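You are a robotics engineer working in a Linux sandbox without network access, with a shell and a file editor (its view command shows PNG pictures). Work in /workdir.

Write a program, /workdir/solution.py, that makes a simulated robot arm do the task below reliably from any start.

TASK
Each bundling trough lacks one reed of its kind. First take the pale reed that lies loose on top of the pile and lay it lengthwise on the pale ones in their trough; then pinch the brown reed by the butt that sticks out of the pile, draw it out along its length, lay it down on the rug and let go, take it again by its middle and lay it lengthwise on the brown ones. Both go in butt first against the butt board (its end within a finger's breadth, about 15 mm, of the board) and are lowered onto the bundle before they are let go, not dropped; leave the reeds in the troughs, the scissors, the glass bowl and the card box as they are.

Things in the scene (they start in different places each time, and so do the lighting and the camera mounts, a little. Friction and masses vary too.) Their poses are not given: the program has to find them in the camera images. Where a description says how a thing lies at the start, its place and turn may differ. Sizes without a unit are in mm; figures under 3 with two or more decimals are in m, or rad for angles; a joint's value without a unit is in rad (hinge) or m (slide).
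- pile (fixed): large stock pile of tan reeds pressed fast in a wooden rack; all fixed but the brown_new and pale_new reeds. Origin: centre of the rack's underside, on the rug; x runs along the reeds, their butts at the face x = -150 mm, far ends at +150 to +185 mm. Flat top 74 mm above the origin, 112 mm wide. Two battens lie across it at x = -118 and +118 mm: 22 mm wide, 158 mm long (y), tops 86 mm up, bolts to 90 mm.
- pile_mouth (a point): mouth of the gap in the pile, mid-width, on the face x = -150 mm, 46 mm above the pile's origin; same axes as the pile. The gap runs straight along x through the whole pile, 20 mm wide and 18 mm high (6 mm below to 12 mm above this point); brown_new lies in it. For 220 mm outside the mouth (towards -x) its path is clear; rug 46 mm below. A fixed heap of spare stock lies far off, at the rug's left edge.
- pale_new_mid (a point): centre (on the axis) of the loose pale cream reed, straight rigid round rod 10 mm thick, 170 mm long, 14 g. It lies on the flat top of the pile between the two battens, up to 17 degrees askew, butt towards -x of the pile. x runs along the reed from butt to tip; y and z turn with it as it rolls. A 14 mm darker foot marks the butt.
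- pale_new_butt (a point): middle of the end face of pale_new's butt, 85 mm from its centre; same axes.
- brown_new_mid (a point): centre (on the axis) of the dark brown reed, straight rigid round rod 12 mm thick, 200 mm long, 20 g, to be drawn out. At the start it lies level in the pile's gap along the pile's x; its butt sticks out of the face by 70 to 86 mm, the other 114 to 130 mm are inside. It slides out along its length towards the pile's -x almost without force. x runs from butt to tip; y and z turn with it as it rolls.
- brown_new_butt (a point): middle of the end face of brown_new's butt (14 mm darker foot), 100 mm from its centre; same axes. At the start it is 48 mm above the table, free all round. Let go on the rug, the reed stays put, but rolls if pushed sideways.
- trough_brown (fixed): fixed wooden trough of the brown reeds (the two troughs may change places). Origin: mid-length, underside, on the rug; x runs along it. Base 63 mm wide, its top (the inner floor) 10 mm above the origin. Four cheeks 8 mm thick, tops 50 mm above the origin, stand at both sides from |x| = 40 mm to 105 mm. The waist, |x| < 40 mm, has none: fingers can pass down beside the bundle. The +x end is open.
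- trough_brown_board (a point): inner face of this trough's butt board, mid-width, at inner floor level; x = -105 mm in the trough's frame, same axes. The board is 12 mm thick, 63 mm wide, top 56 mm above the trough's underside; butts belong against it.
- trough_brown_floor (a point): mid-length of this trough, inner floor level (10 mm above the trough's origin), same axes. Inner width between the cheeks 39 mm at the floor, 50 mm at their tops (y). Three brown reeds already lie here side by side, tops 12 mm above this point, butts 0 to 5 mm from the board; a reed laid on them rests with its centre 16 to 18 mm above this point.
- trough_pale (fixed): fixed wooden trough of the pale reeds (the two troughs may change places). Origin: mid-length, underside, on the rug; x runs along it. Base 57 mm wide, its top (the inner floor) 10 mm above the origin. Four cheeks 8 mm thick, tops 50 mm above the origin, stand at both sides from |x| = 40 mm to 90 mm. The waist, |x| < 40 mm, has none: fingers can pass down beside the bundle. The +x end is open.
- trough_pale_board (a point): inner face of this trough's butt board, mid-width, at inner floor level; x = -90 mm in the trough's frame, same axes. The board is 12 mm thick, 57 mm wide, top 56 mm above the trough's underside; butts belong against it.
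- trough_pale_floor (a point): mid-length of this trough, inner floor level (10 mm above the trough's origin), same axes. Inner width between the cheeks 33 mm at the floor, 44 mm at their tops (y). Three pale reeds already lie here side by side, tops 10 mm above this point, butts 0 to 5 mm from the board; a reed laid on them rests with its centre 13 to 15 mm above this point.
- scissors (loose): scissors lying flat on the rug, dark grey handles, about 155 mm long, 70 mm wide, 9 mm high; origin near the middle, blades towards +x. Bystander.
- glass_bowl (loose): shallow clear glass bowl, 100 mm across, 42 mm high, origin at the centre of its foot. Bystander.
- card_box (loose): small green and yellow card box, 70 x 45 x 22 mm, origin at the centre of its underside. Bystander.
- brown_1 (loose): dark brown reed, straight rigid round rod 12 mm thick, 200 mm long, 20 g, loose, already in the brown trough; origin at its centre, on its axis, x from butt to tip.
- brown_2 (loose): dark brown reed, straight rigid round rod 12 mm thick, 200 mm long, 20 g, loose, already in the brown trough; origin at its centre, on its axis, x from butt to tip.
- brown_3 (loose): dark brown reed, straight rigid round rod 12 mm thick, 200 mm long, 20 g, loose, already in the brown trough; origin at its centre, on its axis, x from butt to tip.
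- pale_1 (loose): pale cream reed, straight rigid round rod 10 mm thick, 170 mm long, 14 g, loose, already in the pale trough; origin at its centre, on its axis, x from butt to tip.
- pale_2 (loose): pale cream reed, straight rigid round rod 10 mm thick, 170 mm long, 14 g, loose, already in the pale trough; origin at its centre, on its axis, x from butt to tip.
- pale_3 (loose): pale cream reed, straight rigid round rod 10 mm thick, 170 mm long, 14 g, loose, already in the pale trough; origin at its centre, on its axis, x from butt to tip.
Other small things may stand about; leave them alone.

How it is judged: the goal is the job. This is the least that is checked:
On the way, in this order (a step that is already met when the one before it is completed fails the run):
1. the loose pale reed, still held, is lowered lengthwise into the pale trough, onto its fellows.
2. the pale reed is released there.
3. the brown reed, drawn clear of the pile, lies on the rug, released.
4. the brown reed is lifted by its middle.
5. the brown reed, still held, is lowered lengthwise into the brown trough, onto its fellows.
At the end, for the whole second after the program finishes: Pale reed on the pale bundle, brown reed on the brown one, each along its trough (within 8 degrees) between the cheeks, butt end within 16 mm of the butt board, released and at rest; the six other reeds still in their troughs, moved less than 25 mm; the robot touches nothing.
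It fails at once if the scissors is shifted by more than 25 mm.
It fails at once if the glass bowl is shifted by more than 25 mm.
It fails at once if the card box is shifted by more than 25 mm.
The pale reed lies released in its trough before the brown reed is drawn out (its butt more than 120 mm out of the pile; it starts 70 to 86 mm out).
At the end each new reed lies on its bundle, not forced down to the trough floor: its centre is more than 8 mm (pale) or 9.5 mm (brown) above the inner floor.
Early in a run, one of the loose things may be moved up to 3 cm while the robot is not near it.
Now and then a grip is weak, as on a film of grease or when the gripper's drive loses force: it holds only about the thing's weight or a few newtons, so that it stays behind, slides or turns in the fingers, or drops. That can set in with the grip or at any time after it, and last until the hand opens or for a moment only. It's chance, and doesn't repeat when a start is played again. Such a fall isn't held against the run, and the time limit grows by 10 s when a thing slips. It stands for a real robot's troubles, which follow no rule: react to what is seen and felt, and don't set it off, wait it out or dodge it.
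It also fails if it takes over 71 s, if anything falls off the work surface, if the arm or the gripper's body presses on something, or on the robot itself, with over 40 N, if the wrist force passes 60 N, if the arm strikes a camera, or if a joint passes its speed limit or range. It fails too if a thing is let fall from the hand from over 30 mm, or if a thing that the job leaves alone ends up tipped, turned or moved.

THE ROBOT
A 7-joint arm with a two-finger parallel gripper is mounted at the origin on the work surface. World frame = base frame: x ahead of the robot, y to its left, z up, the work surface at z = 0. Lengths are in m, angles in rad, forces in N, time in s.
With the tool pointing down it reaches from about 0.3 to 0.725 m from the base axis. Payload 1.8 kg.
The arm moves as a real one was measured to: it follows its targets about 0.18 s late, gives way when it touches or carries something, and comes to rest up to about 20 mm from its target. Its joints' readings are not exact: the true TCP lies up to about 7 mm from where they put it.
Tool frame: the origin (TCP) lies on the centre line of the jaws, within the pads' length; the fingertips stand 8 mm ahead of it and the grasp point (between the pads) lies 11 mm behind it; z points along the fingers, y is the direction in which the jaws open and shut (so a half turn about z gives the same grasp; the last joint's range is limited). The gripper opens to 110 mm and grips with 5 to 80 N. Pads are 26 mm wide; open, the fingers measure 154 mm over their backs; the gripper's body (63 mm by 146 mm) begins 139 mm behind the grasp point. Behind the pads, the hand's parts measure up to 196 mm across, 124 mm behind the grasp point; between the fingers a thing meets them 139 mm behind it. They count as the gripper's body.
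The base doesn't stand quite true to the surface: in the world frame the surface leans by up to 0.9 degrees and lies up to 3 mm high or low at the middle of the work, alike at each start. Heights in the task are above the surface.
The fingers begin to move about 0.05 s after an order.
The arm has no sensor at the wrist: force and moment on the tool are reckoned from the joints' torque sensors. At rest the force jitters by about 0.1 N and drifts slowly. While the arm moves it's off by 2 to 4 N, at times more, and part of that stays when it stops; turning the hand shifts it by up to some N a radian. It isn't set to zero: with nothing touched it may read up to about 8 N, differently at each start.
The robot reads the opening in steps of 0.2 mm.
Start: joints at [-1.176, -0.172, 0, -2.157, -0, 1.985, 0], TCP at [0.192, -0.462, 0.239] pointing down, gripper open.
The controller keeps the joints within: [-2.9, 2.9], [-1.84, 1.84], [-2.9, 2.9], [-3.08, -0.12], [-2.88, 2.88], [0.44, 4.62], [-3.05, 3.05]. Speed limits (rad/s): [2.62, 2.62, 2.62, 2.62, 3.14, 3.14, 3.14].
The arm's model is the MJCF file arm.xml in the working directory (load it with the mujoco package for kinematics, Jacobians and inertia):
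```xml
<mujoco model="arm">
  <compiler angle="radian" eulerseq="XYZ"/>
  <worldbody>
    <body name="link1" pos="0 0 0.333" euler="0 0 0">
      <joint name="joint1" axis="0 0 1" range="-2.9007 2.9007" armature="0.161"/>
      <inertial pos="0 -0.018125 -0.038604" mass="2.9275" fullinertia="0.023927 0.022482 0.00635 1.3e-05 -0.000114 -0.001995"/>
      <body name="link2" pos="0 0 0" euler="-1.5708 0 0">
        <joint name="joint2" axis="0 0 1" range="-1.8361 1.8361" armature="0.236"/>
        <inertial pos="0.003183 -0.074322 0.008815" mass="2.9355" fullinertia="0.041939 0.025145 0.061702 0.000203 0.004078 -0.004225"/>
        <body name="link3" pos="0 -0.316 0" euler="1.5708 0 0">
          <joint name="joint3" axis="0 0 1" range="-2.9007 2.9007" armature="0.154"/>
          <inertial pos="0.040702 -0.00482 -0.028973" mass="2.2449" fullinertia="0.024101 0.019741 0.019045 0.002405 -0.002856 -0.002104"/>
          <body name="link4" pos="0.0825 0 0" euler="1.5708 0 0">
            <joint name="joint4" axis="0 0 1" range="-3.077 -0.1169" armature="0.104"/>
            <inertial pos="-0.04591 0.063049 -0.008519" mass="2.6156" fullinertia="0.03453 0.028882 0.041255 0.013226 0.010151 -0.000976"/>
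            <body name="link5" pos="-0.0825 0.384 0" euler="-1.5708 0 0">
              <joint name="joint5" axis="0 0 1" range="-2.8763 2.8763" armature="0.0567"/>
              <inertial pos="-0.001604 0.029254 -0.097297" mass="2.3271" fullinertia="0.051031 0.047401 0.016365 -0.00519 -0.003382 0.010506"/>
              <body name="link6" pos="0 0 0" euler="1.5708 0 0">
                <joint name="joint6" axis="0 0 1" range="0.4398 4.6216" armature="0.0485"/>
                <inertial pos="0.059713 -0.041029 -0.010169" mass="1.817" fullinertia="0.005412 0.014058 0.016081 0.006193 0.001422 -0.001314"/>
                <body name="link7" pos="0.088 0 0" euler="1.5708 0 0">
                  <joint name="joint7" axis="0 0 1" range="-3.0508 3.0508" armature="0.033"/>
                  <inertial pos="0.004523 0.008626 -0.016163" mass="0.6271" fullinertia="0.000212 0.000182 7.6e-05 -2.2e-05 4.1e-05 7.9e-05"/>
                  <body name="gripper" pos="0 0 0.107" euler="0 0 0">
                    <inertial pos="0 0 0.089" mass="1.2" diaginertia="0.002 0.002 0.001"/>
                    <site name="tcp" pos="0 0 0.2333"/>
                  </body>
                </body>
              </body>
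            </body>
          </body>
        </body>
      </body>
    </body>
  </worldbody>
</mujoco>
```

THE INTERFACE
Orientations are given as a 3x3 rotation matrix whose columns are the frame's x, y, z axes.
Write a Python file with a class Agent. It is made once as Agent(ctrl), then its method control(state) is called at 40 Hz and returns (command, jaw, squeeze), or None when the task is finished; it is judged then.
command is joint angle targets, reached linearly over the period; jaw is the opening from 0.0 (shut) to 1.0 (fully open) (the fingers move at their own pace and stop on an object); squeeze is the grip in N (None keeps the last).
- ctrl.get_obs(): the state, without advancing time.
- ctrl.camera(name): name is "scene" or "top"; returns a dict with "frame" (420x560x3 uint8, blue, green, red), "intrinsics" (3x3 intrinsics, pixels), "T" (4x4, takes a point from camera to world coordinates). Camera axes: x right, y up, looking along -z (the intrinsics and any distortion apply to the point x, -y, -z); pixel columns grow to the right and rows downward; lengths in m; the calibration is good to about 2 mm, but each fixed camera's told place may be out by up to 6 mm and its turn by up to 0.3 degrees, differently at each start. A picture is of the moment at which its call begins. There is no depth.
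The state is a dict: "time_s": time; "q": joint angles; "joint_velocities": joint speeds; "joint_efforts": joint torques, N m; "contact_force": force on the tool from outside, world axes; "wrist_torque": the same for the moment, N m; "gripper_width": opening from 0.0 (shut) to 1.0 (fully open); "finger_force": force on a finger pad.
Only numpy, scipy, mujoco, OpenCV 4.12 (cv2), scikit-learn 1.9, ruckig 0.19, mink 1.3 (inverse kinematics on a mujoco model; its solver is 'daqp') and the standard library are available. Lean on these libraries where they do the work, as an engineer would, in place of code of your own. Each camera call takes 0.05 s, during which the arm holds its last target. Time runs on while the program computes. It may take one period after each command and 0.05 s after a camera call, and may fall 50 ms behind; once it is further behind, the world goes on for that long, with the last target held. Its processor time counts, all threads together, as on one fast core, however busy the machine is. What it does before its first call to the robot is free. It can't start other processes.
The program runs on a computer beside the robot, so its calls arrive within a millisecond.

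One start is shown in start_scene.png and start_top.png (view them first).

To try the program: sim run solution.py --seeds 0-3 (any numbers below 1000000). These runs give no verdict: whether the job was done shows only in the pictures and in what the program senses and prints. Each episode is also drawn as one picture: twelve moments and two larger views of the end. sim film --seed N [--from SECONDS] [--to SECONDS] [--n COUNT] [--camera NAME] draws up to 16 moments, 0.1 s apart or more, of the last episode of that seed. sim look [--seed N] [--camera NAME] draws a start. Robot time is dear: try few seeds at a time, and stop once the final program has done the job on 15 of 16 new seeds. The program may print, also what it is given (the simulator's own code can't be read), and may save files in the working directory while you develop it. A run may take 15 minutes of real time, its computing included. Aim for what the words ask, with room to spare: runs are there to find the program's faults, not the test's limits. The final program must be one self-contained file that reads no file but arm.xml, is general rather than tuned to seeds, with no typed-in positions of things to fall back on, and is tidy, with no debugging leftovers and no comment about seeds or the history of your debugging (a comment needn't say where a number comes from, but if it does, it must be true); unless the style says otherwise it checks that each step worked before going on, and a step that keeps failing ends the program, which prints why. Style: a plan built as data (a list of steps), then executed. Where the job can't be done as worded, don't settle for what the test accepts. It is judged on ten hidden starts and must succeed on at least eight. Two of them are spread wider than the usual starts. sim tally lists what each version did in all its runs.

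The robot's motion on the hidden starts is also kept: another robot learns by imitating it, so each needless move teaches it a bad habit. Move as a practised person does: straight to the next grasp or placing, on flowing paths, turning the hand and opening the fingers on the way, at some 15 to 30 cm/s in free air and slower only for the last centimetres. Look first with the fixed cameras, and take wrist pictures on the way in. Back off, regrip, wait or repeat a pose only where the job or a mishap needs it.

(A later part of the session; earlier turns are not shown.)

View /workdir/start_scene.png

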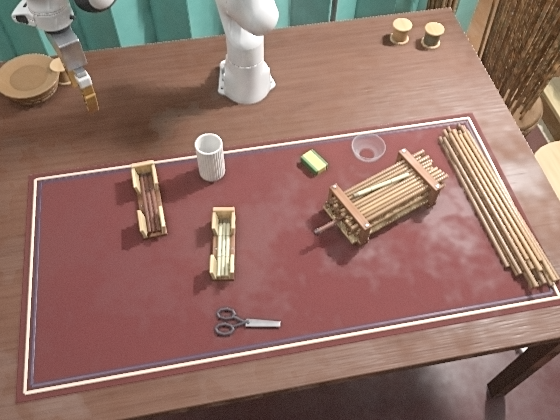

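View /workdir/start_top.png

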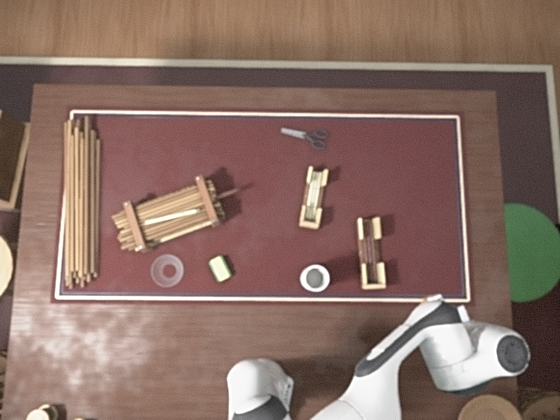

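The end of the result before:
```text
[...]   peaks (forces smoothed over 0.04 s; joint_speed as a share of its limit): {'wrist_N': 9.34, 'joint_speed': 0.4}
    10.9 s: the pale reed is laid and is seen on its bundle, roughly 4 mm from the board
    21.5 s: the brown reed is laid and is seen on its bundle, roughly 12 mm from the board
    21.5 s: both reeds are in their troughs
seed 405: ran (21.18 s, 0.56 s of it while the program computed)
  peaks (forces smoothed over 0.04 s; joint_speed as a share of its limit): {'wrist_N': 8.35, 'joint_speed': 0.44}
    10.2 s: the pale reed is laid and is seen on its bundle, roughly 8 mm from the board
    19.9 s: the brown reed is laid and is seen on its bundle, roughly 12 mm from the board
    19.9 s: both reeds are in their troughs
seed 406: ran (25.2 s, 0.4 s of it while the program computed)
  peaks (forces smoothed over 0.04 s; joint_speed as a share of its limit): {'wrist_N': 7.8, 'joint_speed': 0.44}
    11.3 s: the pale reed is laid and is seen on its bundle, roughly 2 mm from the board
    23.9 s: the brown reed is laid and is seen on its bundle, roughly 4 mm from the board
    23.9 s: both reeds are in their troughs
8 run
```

```bash
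cd /workdir && sim run solution.py --seeds 407-415 | grep -v -e printed: -e drawn
```

```text
seed 407: ran (22.49 s, 0.34 s of it while the program computed)
  peaks (forces smoothed over 0.04 s; joint_speed as a share of its limit): {'wrist_N': 7.99, 'joint_speed': 0.43}
    10.7 s: the pale reed is laid and is seen on its bundle, roughly 0 mm from the board
    21.2 s: the brown reed is laid and is seen on its bundle, roughly 12 mm from the board
    21.2 s: both reeds are in their troughs
seed 408: ran (22.47 s, 0.4 s of it while the program computed)
  peaks (forces smoothed over 0.04 s; joint_speed as a share of its limit): {'wrist_N': 8.55, 'joint_speed': 0.42}
    10.2 s: the pale reed is laid and is seen on its bundle, roughly 0 mm from the board
    21.2 s: the brown reed is laid and is seen on its bundle, roughly 4 mm from the board
    21.2 s: both reeds are in their troughs
seed 409: ran (22.33 s, 0.28 s of it while the program computed)
  peaks (forces smoothed over 0.04 s; joint_speed as a share of its limit): {'wrist_N': 8.32, 'joint_speed': 0.45}
    10.8 s: the pale reed is laid and is seen on its bundle, roughly 2 mm from the board
    21.0 s: the brown reed is laid and is seen on its bundle, roughly 14 mm from the board
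    21.0 s: both reeds are in their troughs
seed 410: ran (23.81 s, 0.33 s of it while the program computed)
  peaks (forces smoothed over 0.04 s; joint_speed as a share of its limit): {'wrist_N': 9.09, 'joint_speed': 0.29}
    11.1 s: the pale reed is laid and is seen on its bundle, roughly 0 mm from the board
    22.5 s: the brown reed is laid and is seen on its bundle, roughly 0 mm from the board
    22.5 s: both reeds are in their troughs
seed 411: ran (21.71 s, 0.36 s of it while the program computed)
  peaks (forces smoothed over 0.04 s; joint_speed as a share of its limit): {'wrist_N': 9.13, 'joint_speed': 0.39}
    10.2 s: the pale reed is laid and is seen on its bundle, roughly 6 mm from the board
    20.4 s: the brown reed is laid and is seen on its bundle, roughly 8 mm from the board
    20.4 s: both reeds are in their troughs
seed 412: ran (23.26 s, 0.31 s of it while the program computed)
  peaks (forces smoothed over 0.04 s; joint_speed as a share of its limit): {'wrist_N': 8.51, 'joint_speed': 0.43}
    11.0 s: the pale reed is laid and is seen on its bundle, roughly 4 mm from the board
    22.0 s: the brown reed is laid and is seen on its bundle, roughly 12 mm from the board
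    22.0 s: both reeds are in their troughs
seed 413: ran (22.57 s, 0.24 s of it while the program computed)
  peaks (forces smoothed over 0.04 s; joint_speed as a share of its limit): {'wrist_N': 8.33, 'joint_speed': 0.3}
    10.5 s: the pale reed is laid and is seen on its bundle, roughly 2 mm from the board
    21.3 s: the brown reed is laid and is seen on its bundle, roughly 6 mm from the board
    21.3 s: both reeds are in their troughs
seed 414: ran (23.92 s, 0.32 s of it while the program computed)
  peaks (forces smoothed over 0.04 s; joint_speed as a share of its limit): {'wrist_N': 7.82, 'joint_speed': 0.31}
    11.5 s: the pale reed is laid and is seen on its bundle, roughly 0 mm from the board
    22.6 s: the brown reed is laid and is seen on its bundle, roughly 4 mm from the board
    22.6 s: both reeds are in their troughs
seed 415: ran (21.59 s, 0.29 s of it while the program computed)
  peaks (forces smoothed over 0.04 s; joint_speed as a share of its limit): {'wrist_N': 8.28, 'joint_speed': 0.34}
    10.2 s: the pale reed is laid and is seen on its bundle, roughly 2 mm from the board
    20.3 s: the brown reed is laid and is seen on its bundle, roughly 14 mm from the board
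    20.3 s: both reeds are in their troughs
9 run
```

```bash
cd /workdir && sim tally | tail -40; ls -t pics | head -20; python -c "
import cv2,glob
f=sorted(glob.glob('pics/film_*_409.png'))[-1]; print(f, cv2.imread(f).shape)"
```

```text
versions 1-2: 49 runs
version 3, exp.py: 1 runs, on seeds 5; peak wrist force 12 N, highest fall 0 mm, largest shift of a thing to be left alone 0 mm
version 4, exp.py: 1 runs, on seeds 2; peak wrist force 2 N, highest fall 0 mm, largest shift of a thing to be left alone 0 mm
version 5, dev.py: 1 runs, on seeds 5; peak wrist force 6 N, highest fall 0 mm, largest shift of a thing to be left alone 4 mm
version 6, dev.py: 2 runs, on seeds 3,5; peak wrist force 8 N, highest fall 0 mm, largest shift of a thing to be left alone 4 mm
version 7, dev.py: 2 runs, on seeds 3,9; peak wrist force 10 N, highest fall 0 mm, largest shift of a thing to be left alone 5 mm
version 8, dev.py: 6 runs, on seeds 0-2,4,6-7; peak wrist force 8 N, highest fall 0 mm, largest shift of a thing to be left alone 6 mm
version 9, dev.py: 6 runs, on seeds 0-1,8,10-11,13; peak wrist force 10 N, highest fall 0 mm, largest shift of a thing to be left alone 6 mm
version 10, dev.py: 5 runs, on seeds 2-3,5,10-11; peak wrist force 9 N, highest fall 96 mm, largest shift of a thing to be left alone 9 mm
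version 11, dev.py: 2 runs, on seeds 5,10; peak wrist force 9 N, highest fall 3 mm, largest shift of a thing to be left alone 5 mm
version 12, solution.py: 8 runs, on seeds 100-107; peak wrist force 10 N, highest fall 0 mm, largest shift of a thing to be left alone 5 mm
version 13, solution.py: 8 runs, on seeds 300-307; peak wrist force 10 N, highest fall 0 mm, largest shift of a thing to be left alone 8 mm
version 14, solution.py as it stands: 17 runs, on seeds 307,400-415; peak wrist force 9 N, highest fall 0 mm, largest shift of a thing to be left alone 7 mm
film_108_415.png
film_108_414.png
film_108_413.png
film_108_412.png
film_108_411.png
film_108_410.png
film_108_409.png
film_108_408.png
film_108_407.png
film_99_406.png
film_99_405.png
film_99_404.png
film_99_403.png
film_99_402.png
film_99_401.png
film_99_400.png
film_99_307.png
part_1_307.png
film_91_307.png
film_91_306.png
pics/film_108_409.png (1125, 1200, 3)
```

```bash
cd /workdir && python -c "
import cv2,glob,numpy as np
ims=[]
for s in (409,415,403,404):
    im=cv2.imread(sorted(glob.glob(f'pics/film_*_{s}.png'))[-1])[675:]
    cv2.putText(im,str(s),(10,60),0,1,(0,0,255),2); ims.append(im)
cv2.imwrite('/tmp/e.png',np.vstack(ims))"
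```

View /tmp/e.png

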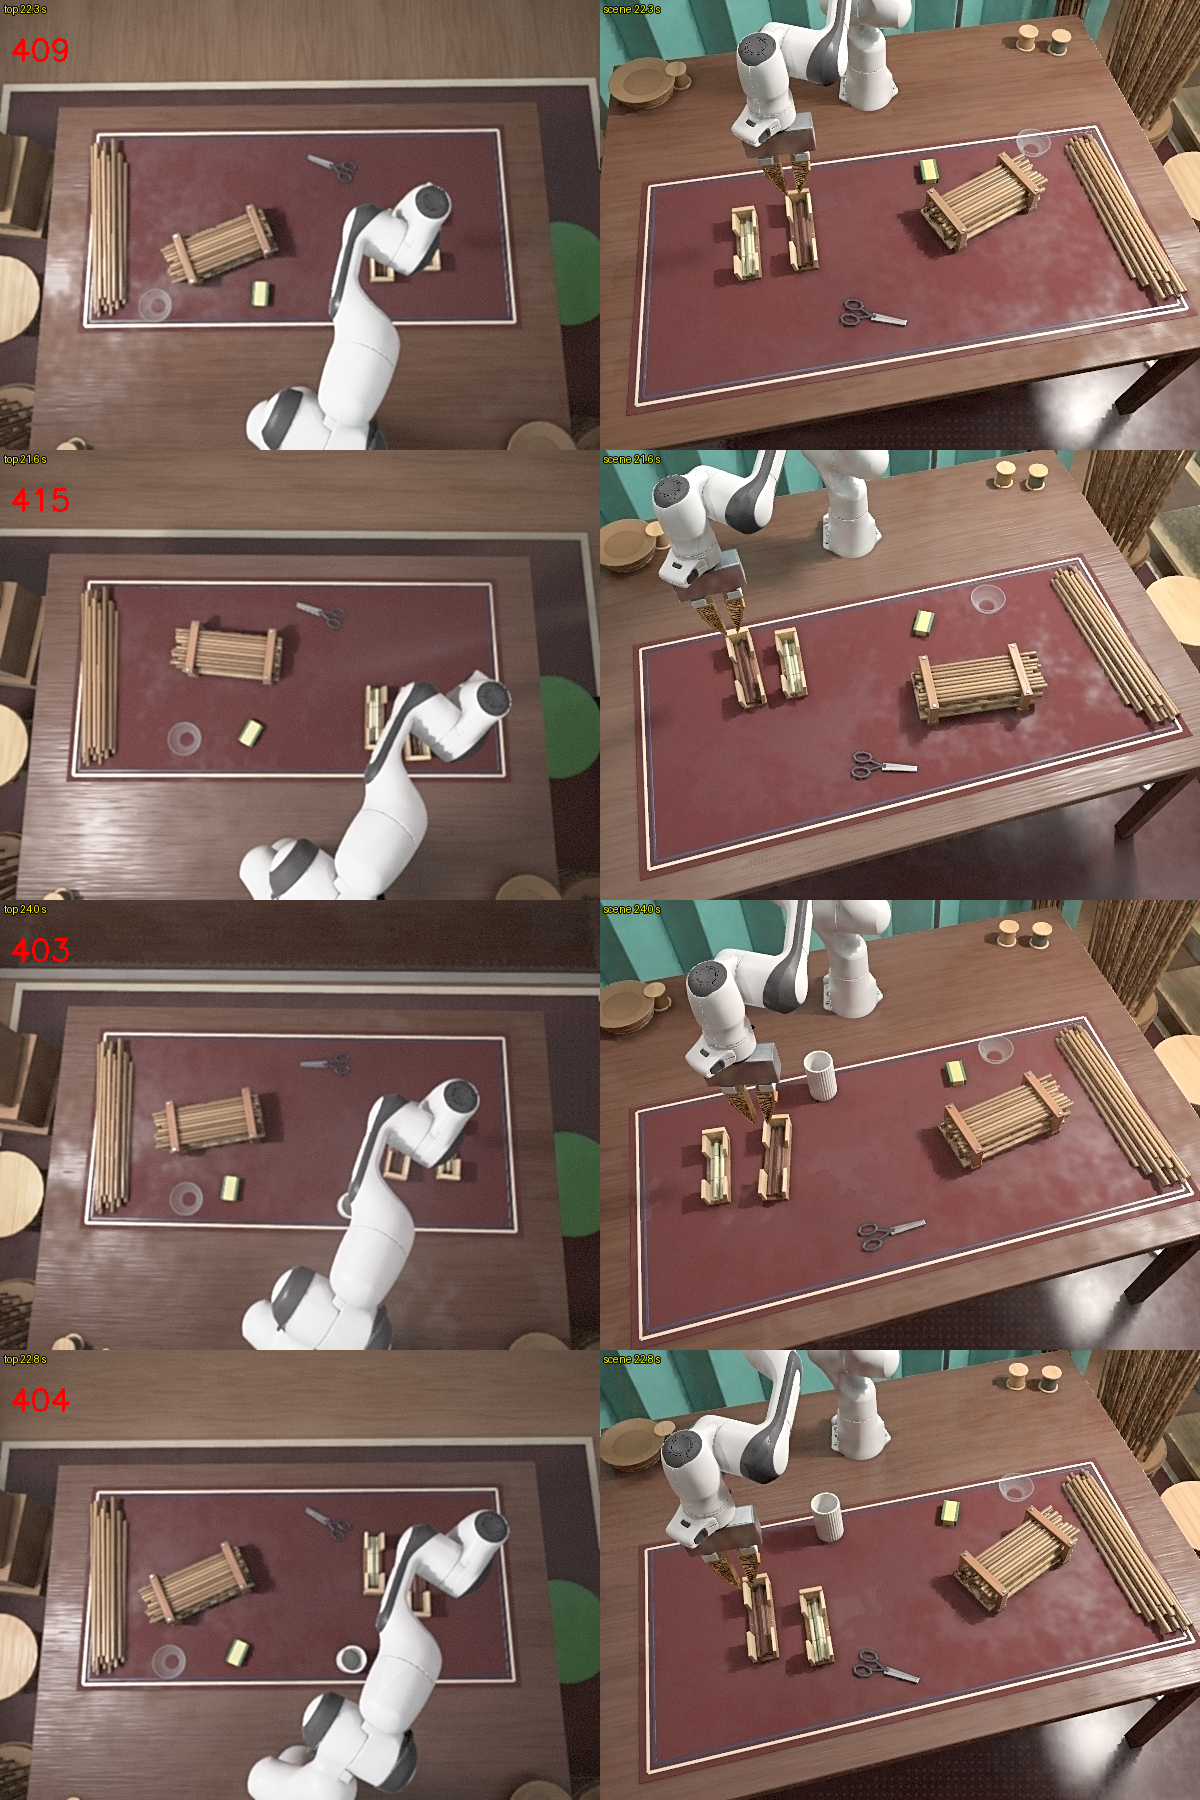

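```bash
cd /workdir && python -c "
import cv2,glob,numpy as np
for name,seeds in (('a',range(400,408)),('b',range(408,416))):
  ims=[]
  for s in seeds:
    im=cv2.imread(sorted(glob.glob(f'pics/film_*_{s}.png'))[-1])[675:,600:][160:330,70:270]
    im=cv2.resize(im,None,fx=3,fy=3,interpolation=cv2.INTER_CUBIC)
    im=(255*(im/255.)**0.75).astype(np.uint8)
    cv2.putText(im,str(s),(10,30),0,1,(0,255,255),2); ims.append(im)
  ims.append(ims[0]*0)
  cv2.imwrite(f'/tmp/{name}.png',np.vstack([np.hstack(ims[i:i+3]) for i in (0,3,6)]))"
```

View /tmp/a.png

View /tmp/b.png

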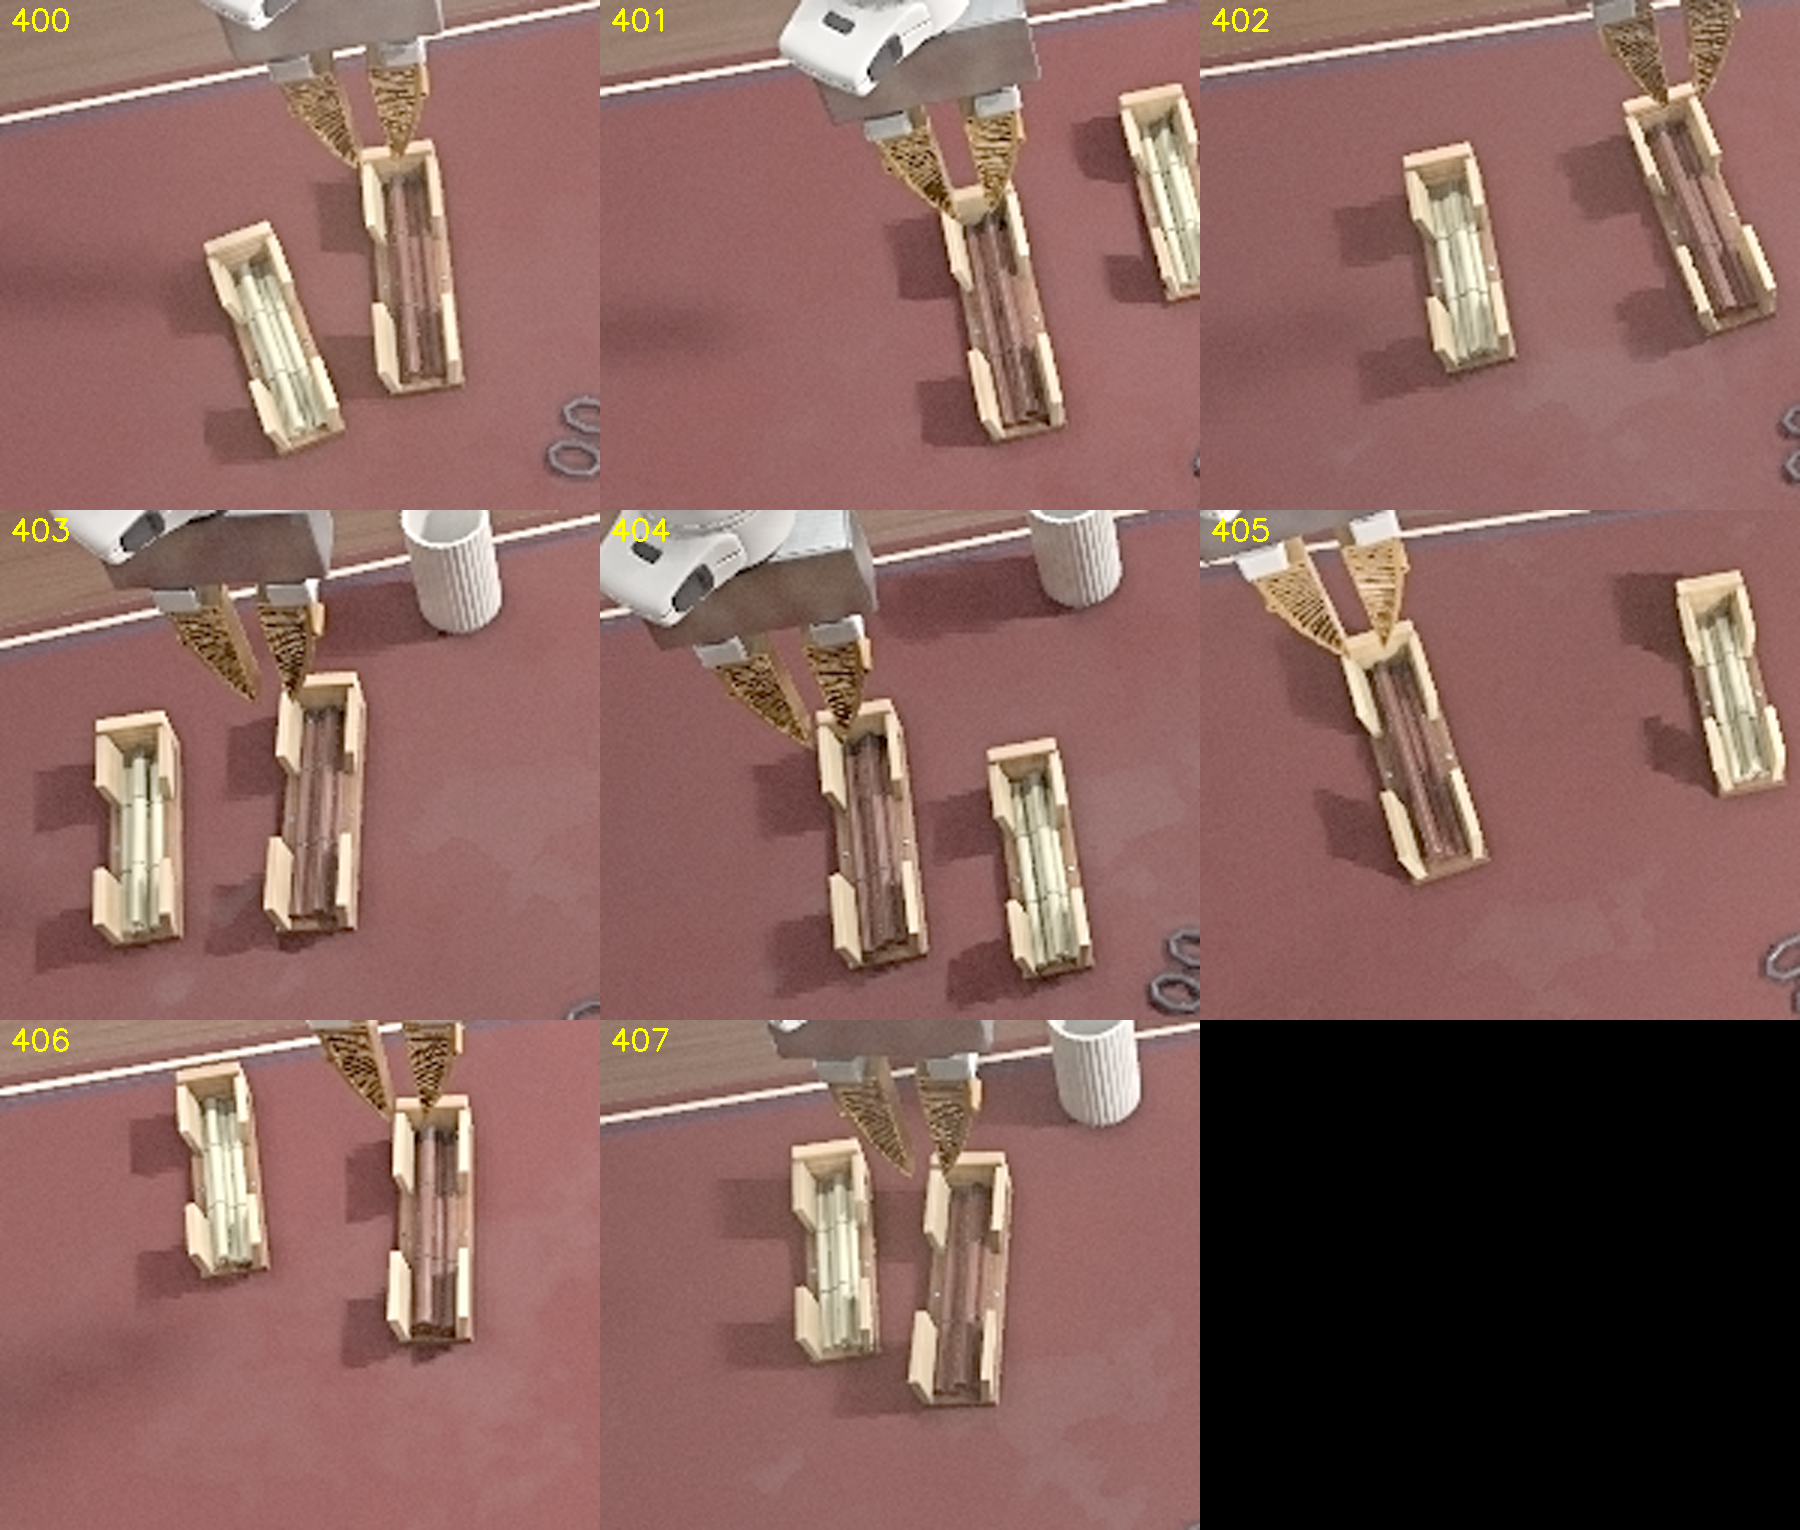

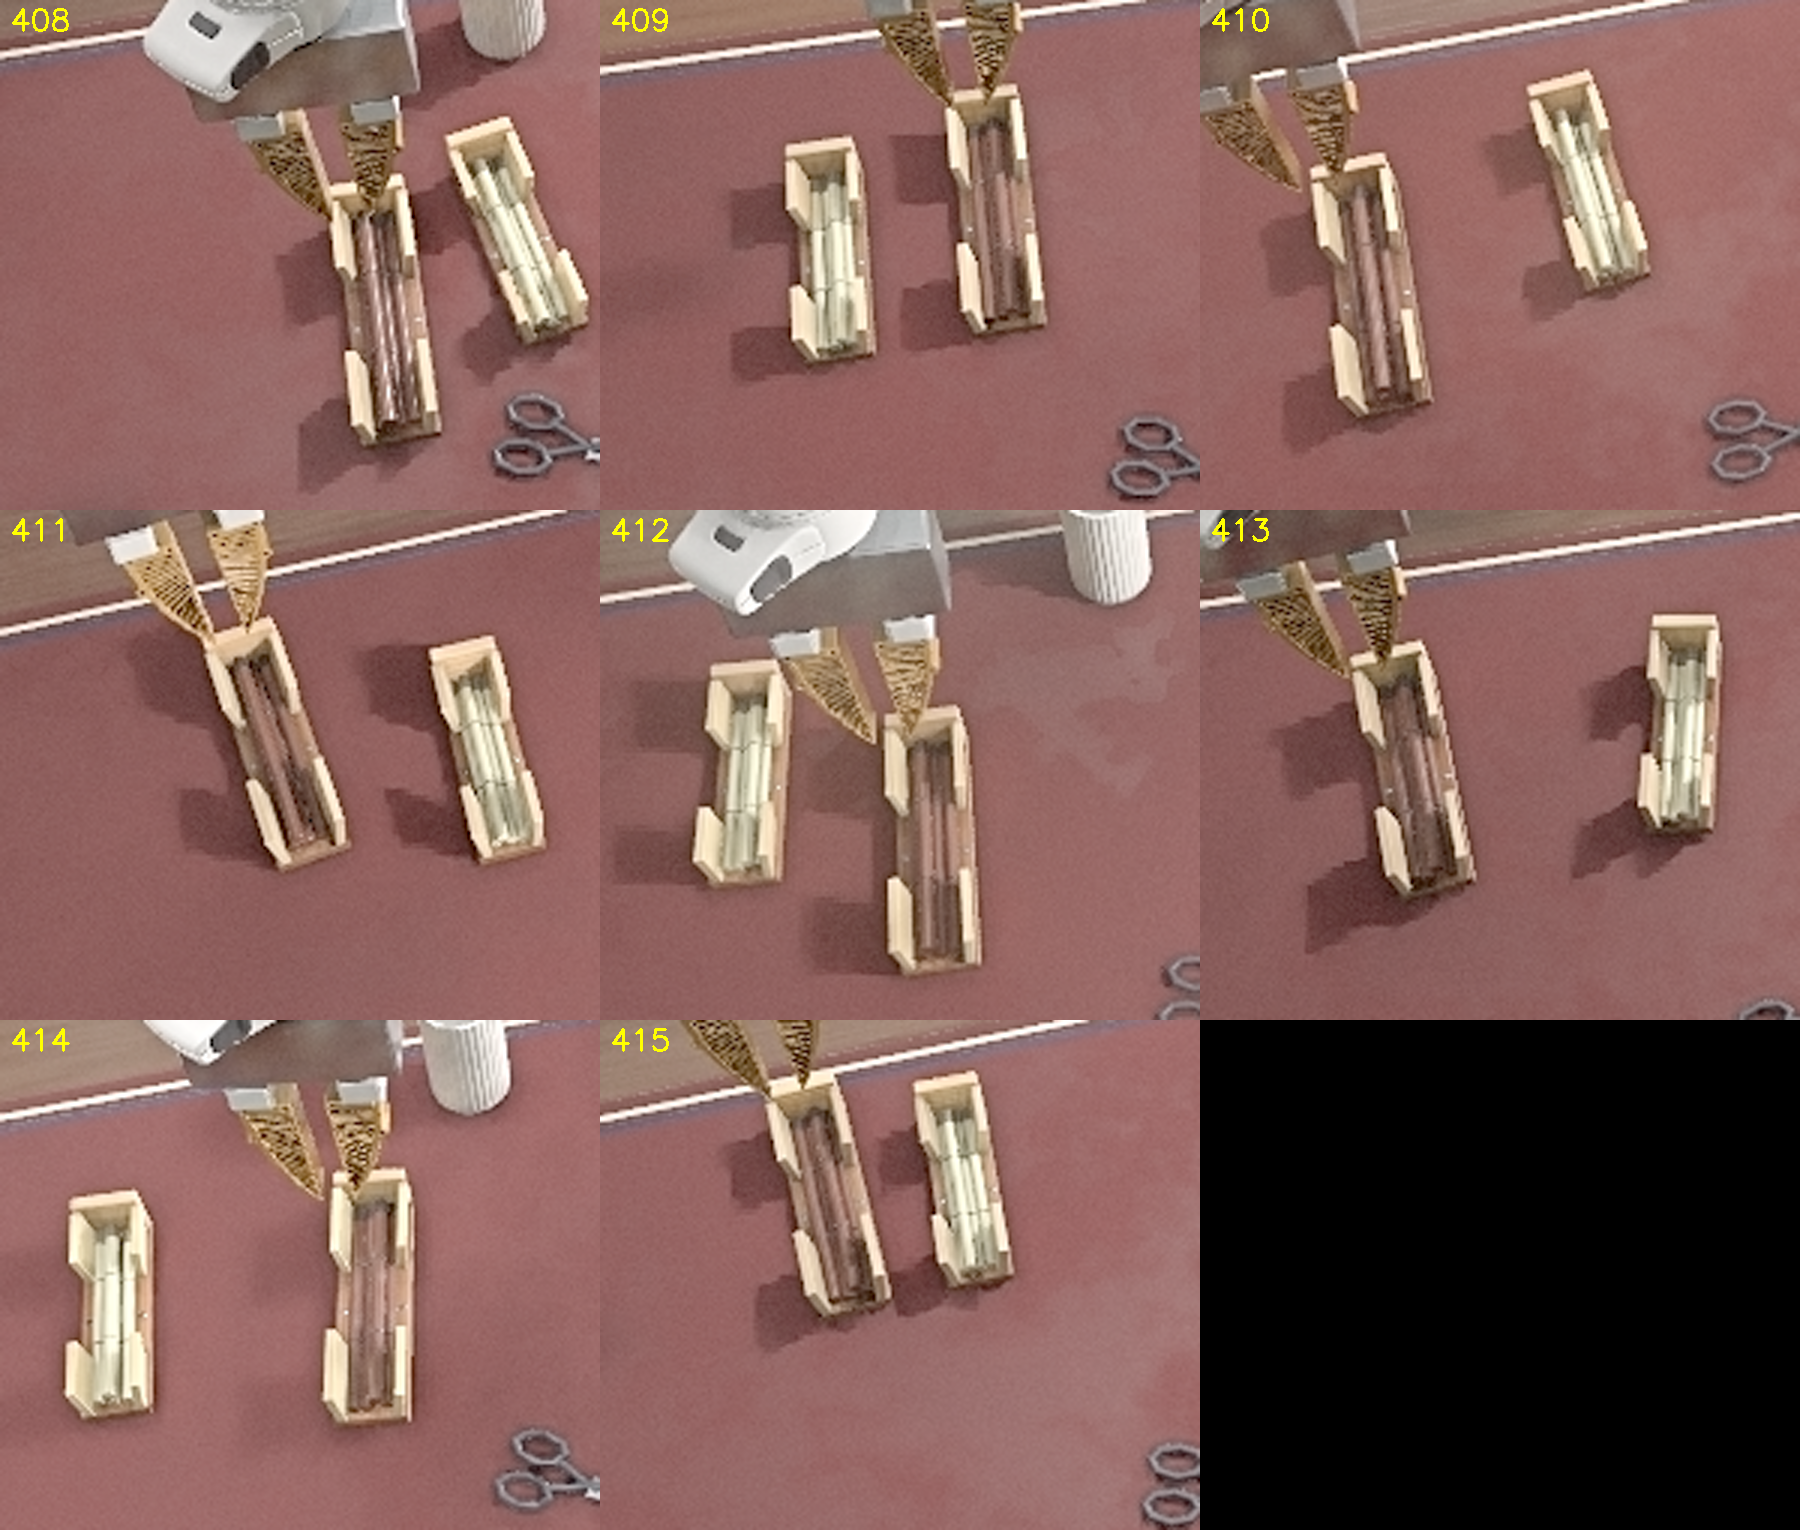

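```bash
cd /workdir && python -m py_compile solution.py && wc -l solution.py && grep -nE "^import|^from|open\(|imwrite|np\.(load|save)|seed|debug|TODO|arm\.xml" solution.py; grep -n -A22 "^PLAN" solution.py; sim tally | head -5
```

```text
1168 solution.py
8:from collections import Counter, deque
9:from dataclasses import dataclass
10:from itertools import product
12:import cv2
13:import mink
14:import mujoco
15:import numpy as np
16:import ruckig
17:from scipy import fft, ndimage
666:        self.model = mujoco.MjModel.from_xml_path("arm.xml")
23:PLAN = [  # (action, reed)
24-    ("survey", None),
25-    ("take_by_middle", "pale"),
26-    ("carry_to_trough", "pale"),
27-    ("lay_on_bundle", "pale"),
28-    ("pinch_butt", "brown"),
29-    ("draw_out", "brown"),
30-    ("lay_on_rug", "brown"),
31-    ("take_by_middle", "brown"),
32-    ("carry_to_trough", "brown"),
33-    ("lay_on_bundle", "brown"),
34-    ("withdraw", "brown"),
35-]
36-MAX_FAILURES = 3  # of any one step
37-
38-
39-def plan_from(action, name):
40-    return PLAN[PLAN.index((action, name)):]
41-
42-
43-class StepFailed(Exception):
44-    """A step's check did not hold. It concerns the step's own reed unless another is named."""
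45-
versions 1-2: 49 runs
version 3, exp.py: 1 runs, on seeds 5; peak wrist force 12 N, highest fall 0 mm, largest shift of a thing to be left alone 0 mm
version 4, exp.py: 1 runs, on seeds 2; peak wrist force 2 N, highest fall 0 mm, largest shift of a thing to be left alone 0 mm
version 5, dev.py: 1 runs, on seeds 5; peak wrist force 6 N, highest fall 0 mm, largest shift of a thing to be left alone 4 mm
version 6, dev.py: 2 runs, on seeds 3,5; peak wrist force 8 N, highest fall 0 mm, largest shift of a thing to be left alone 4 mm
```

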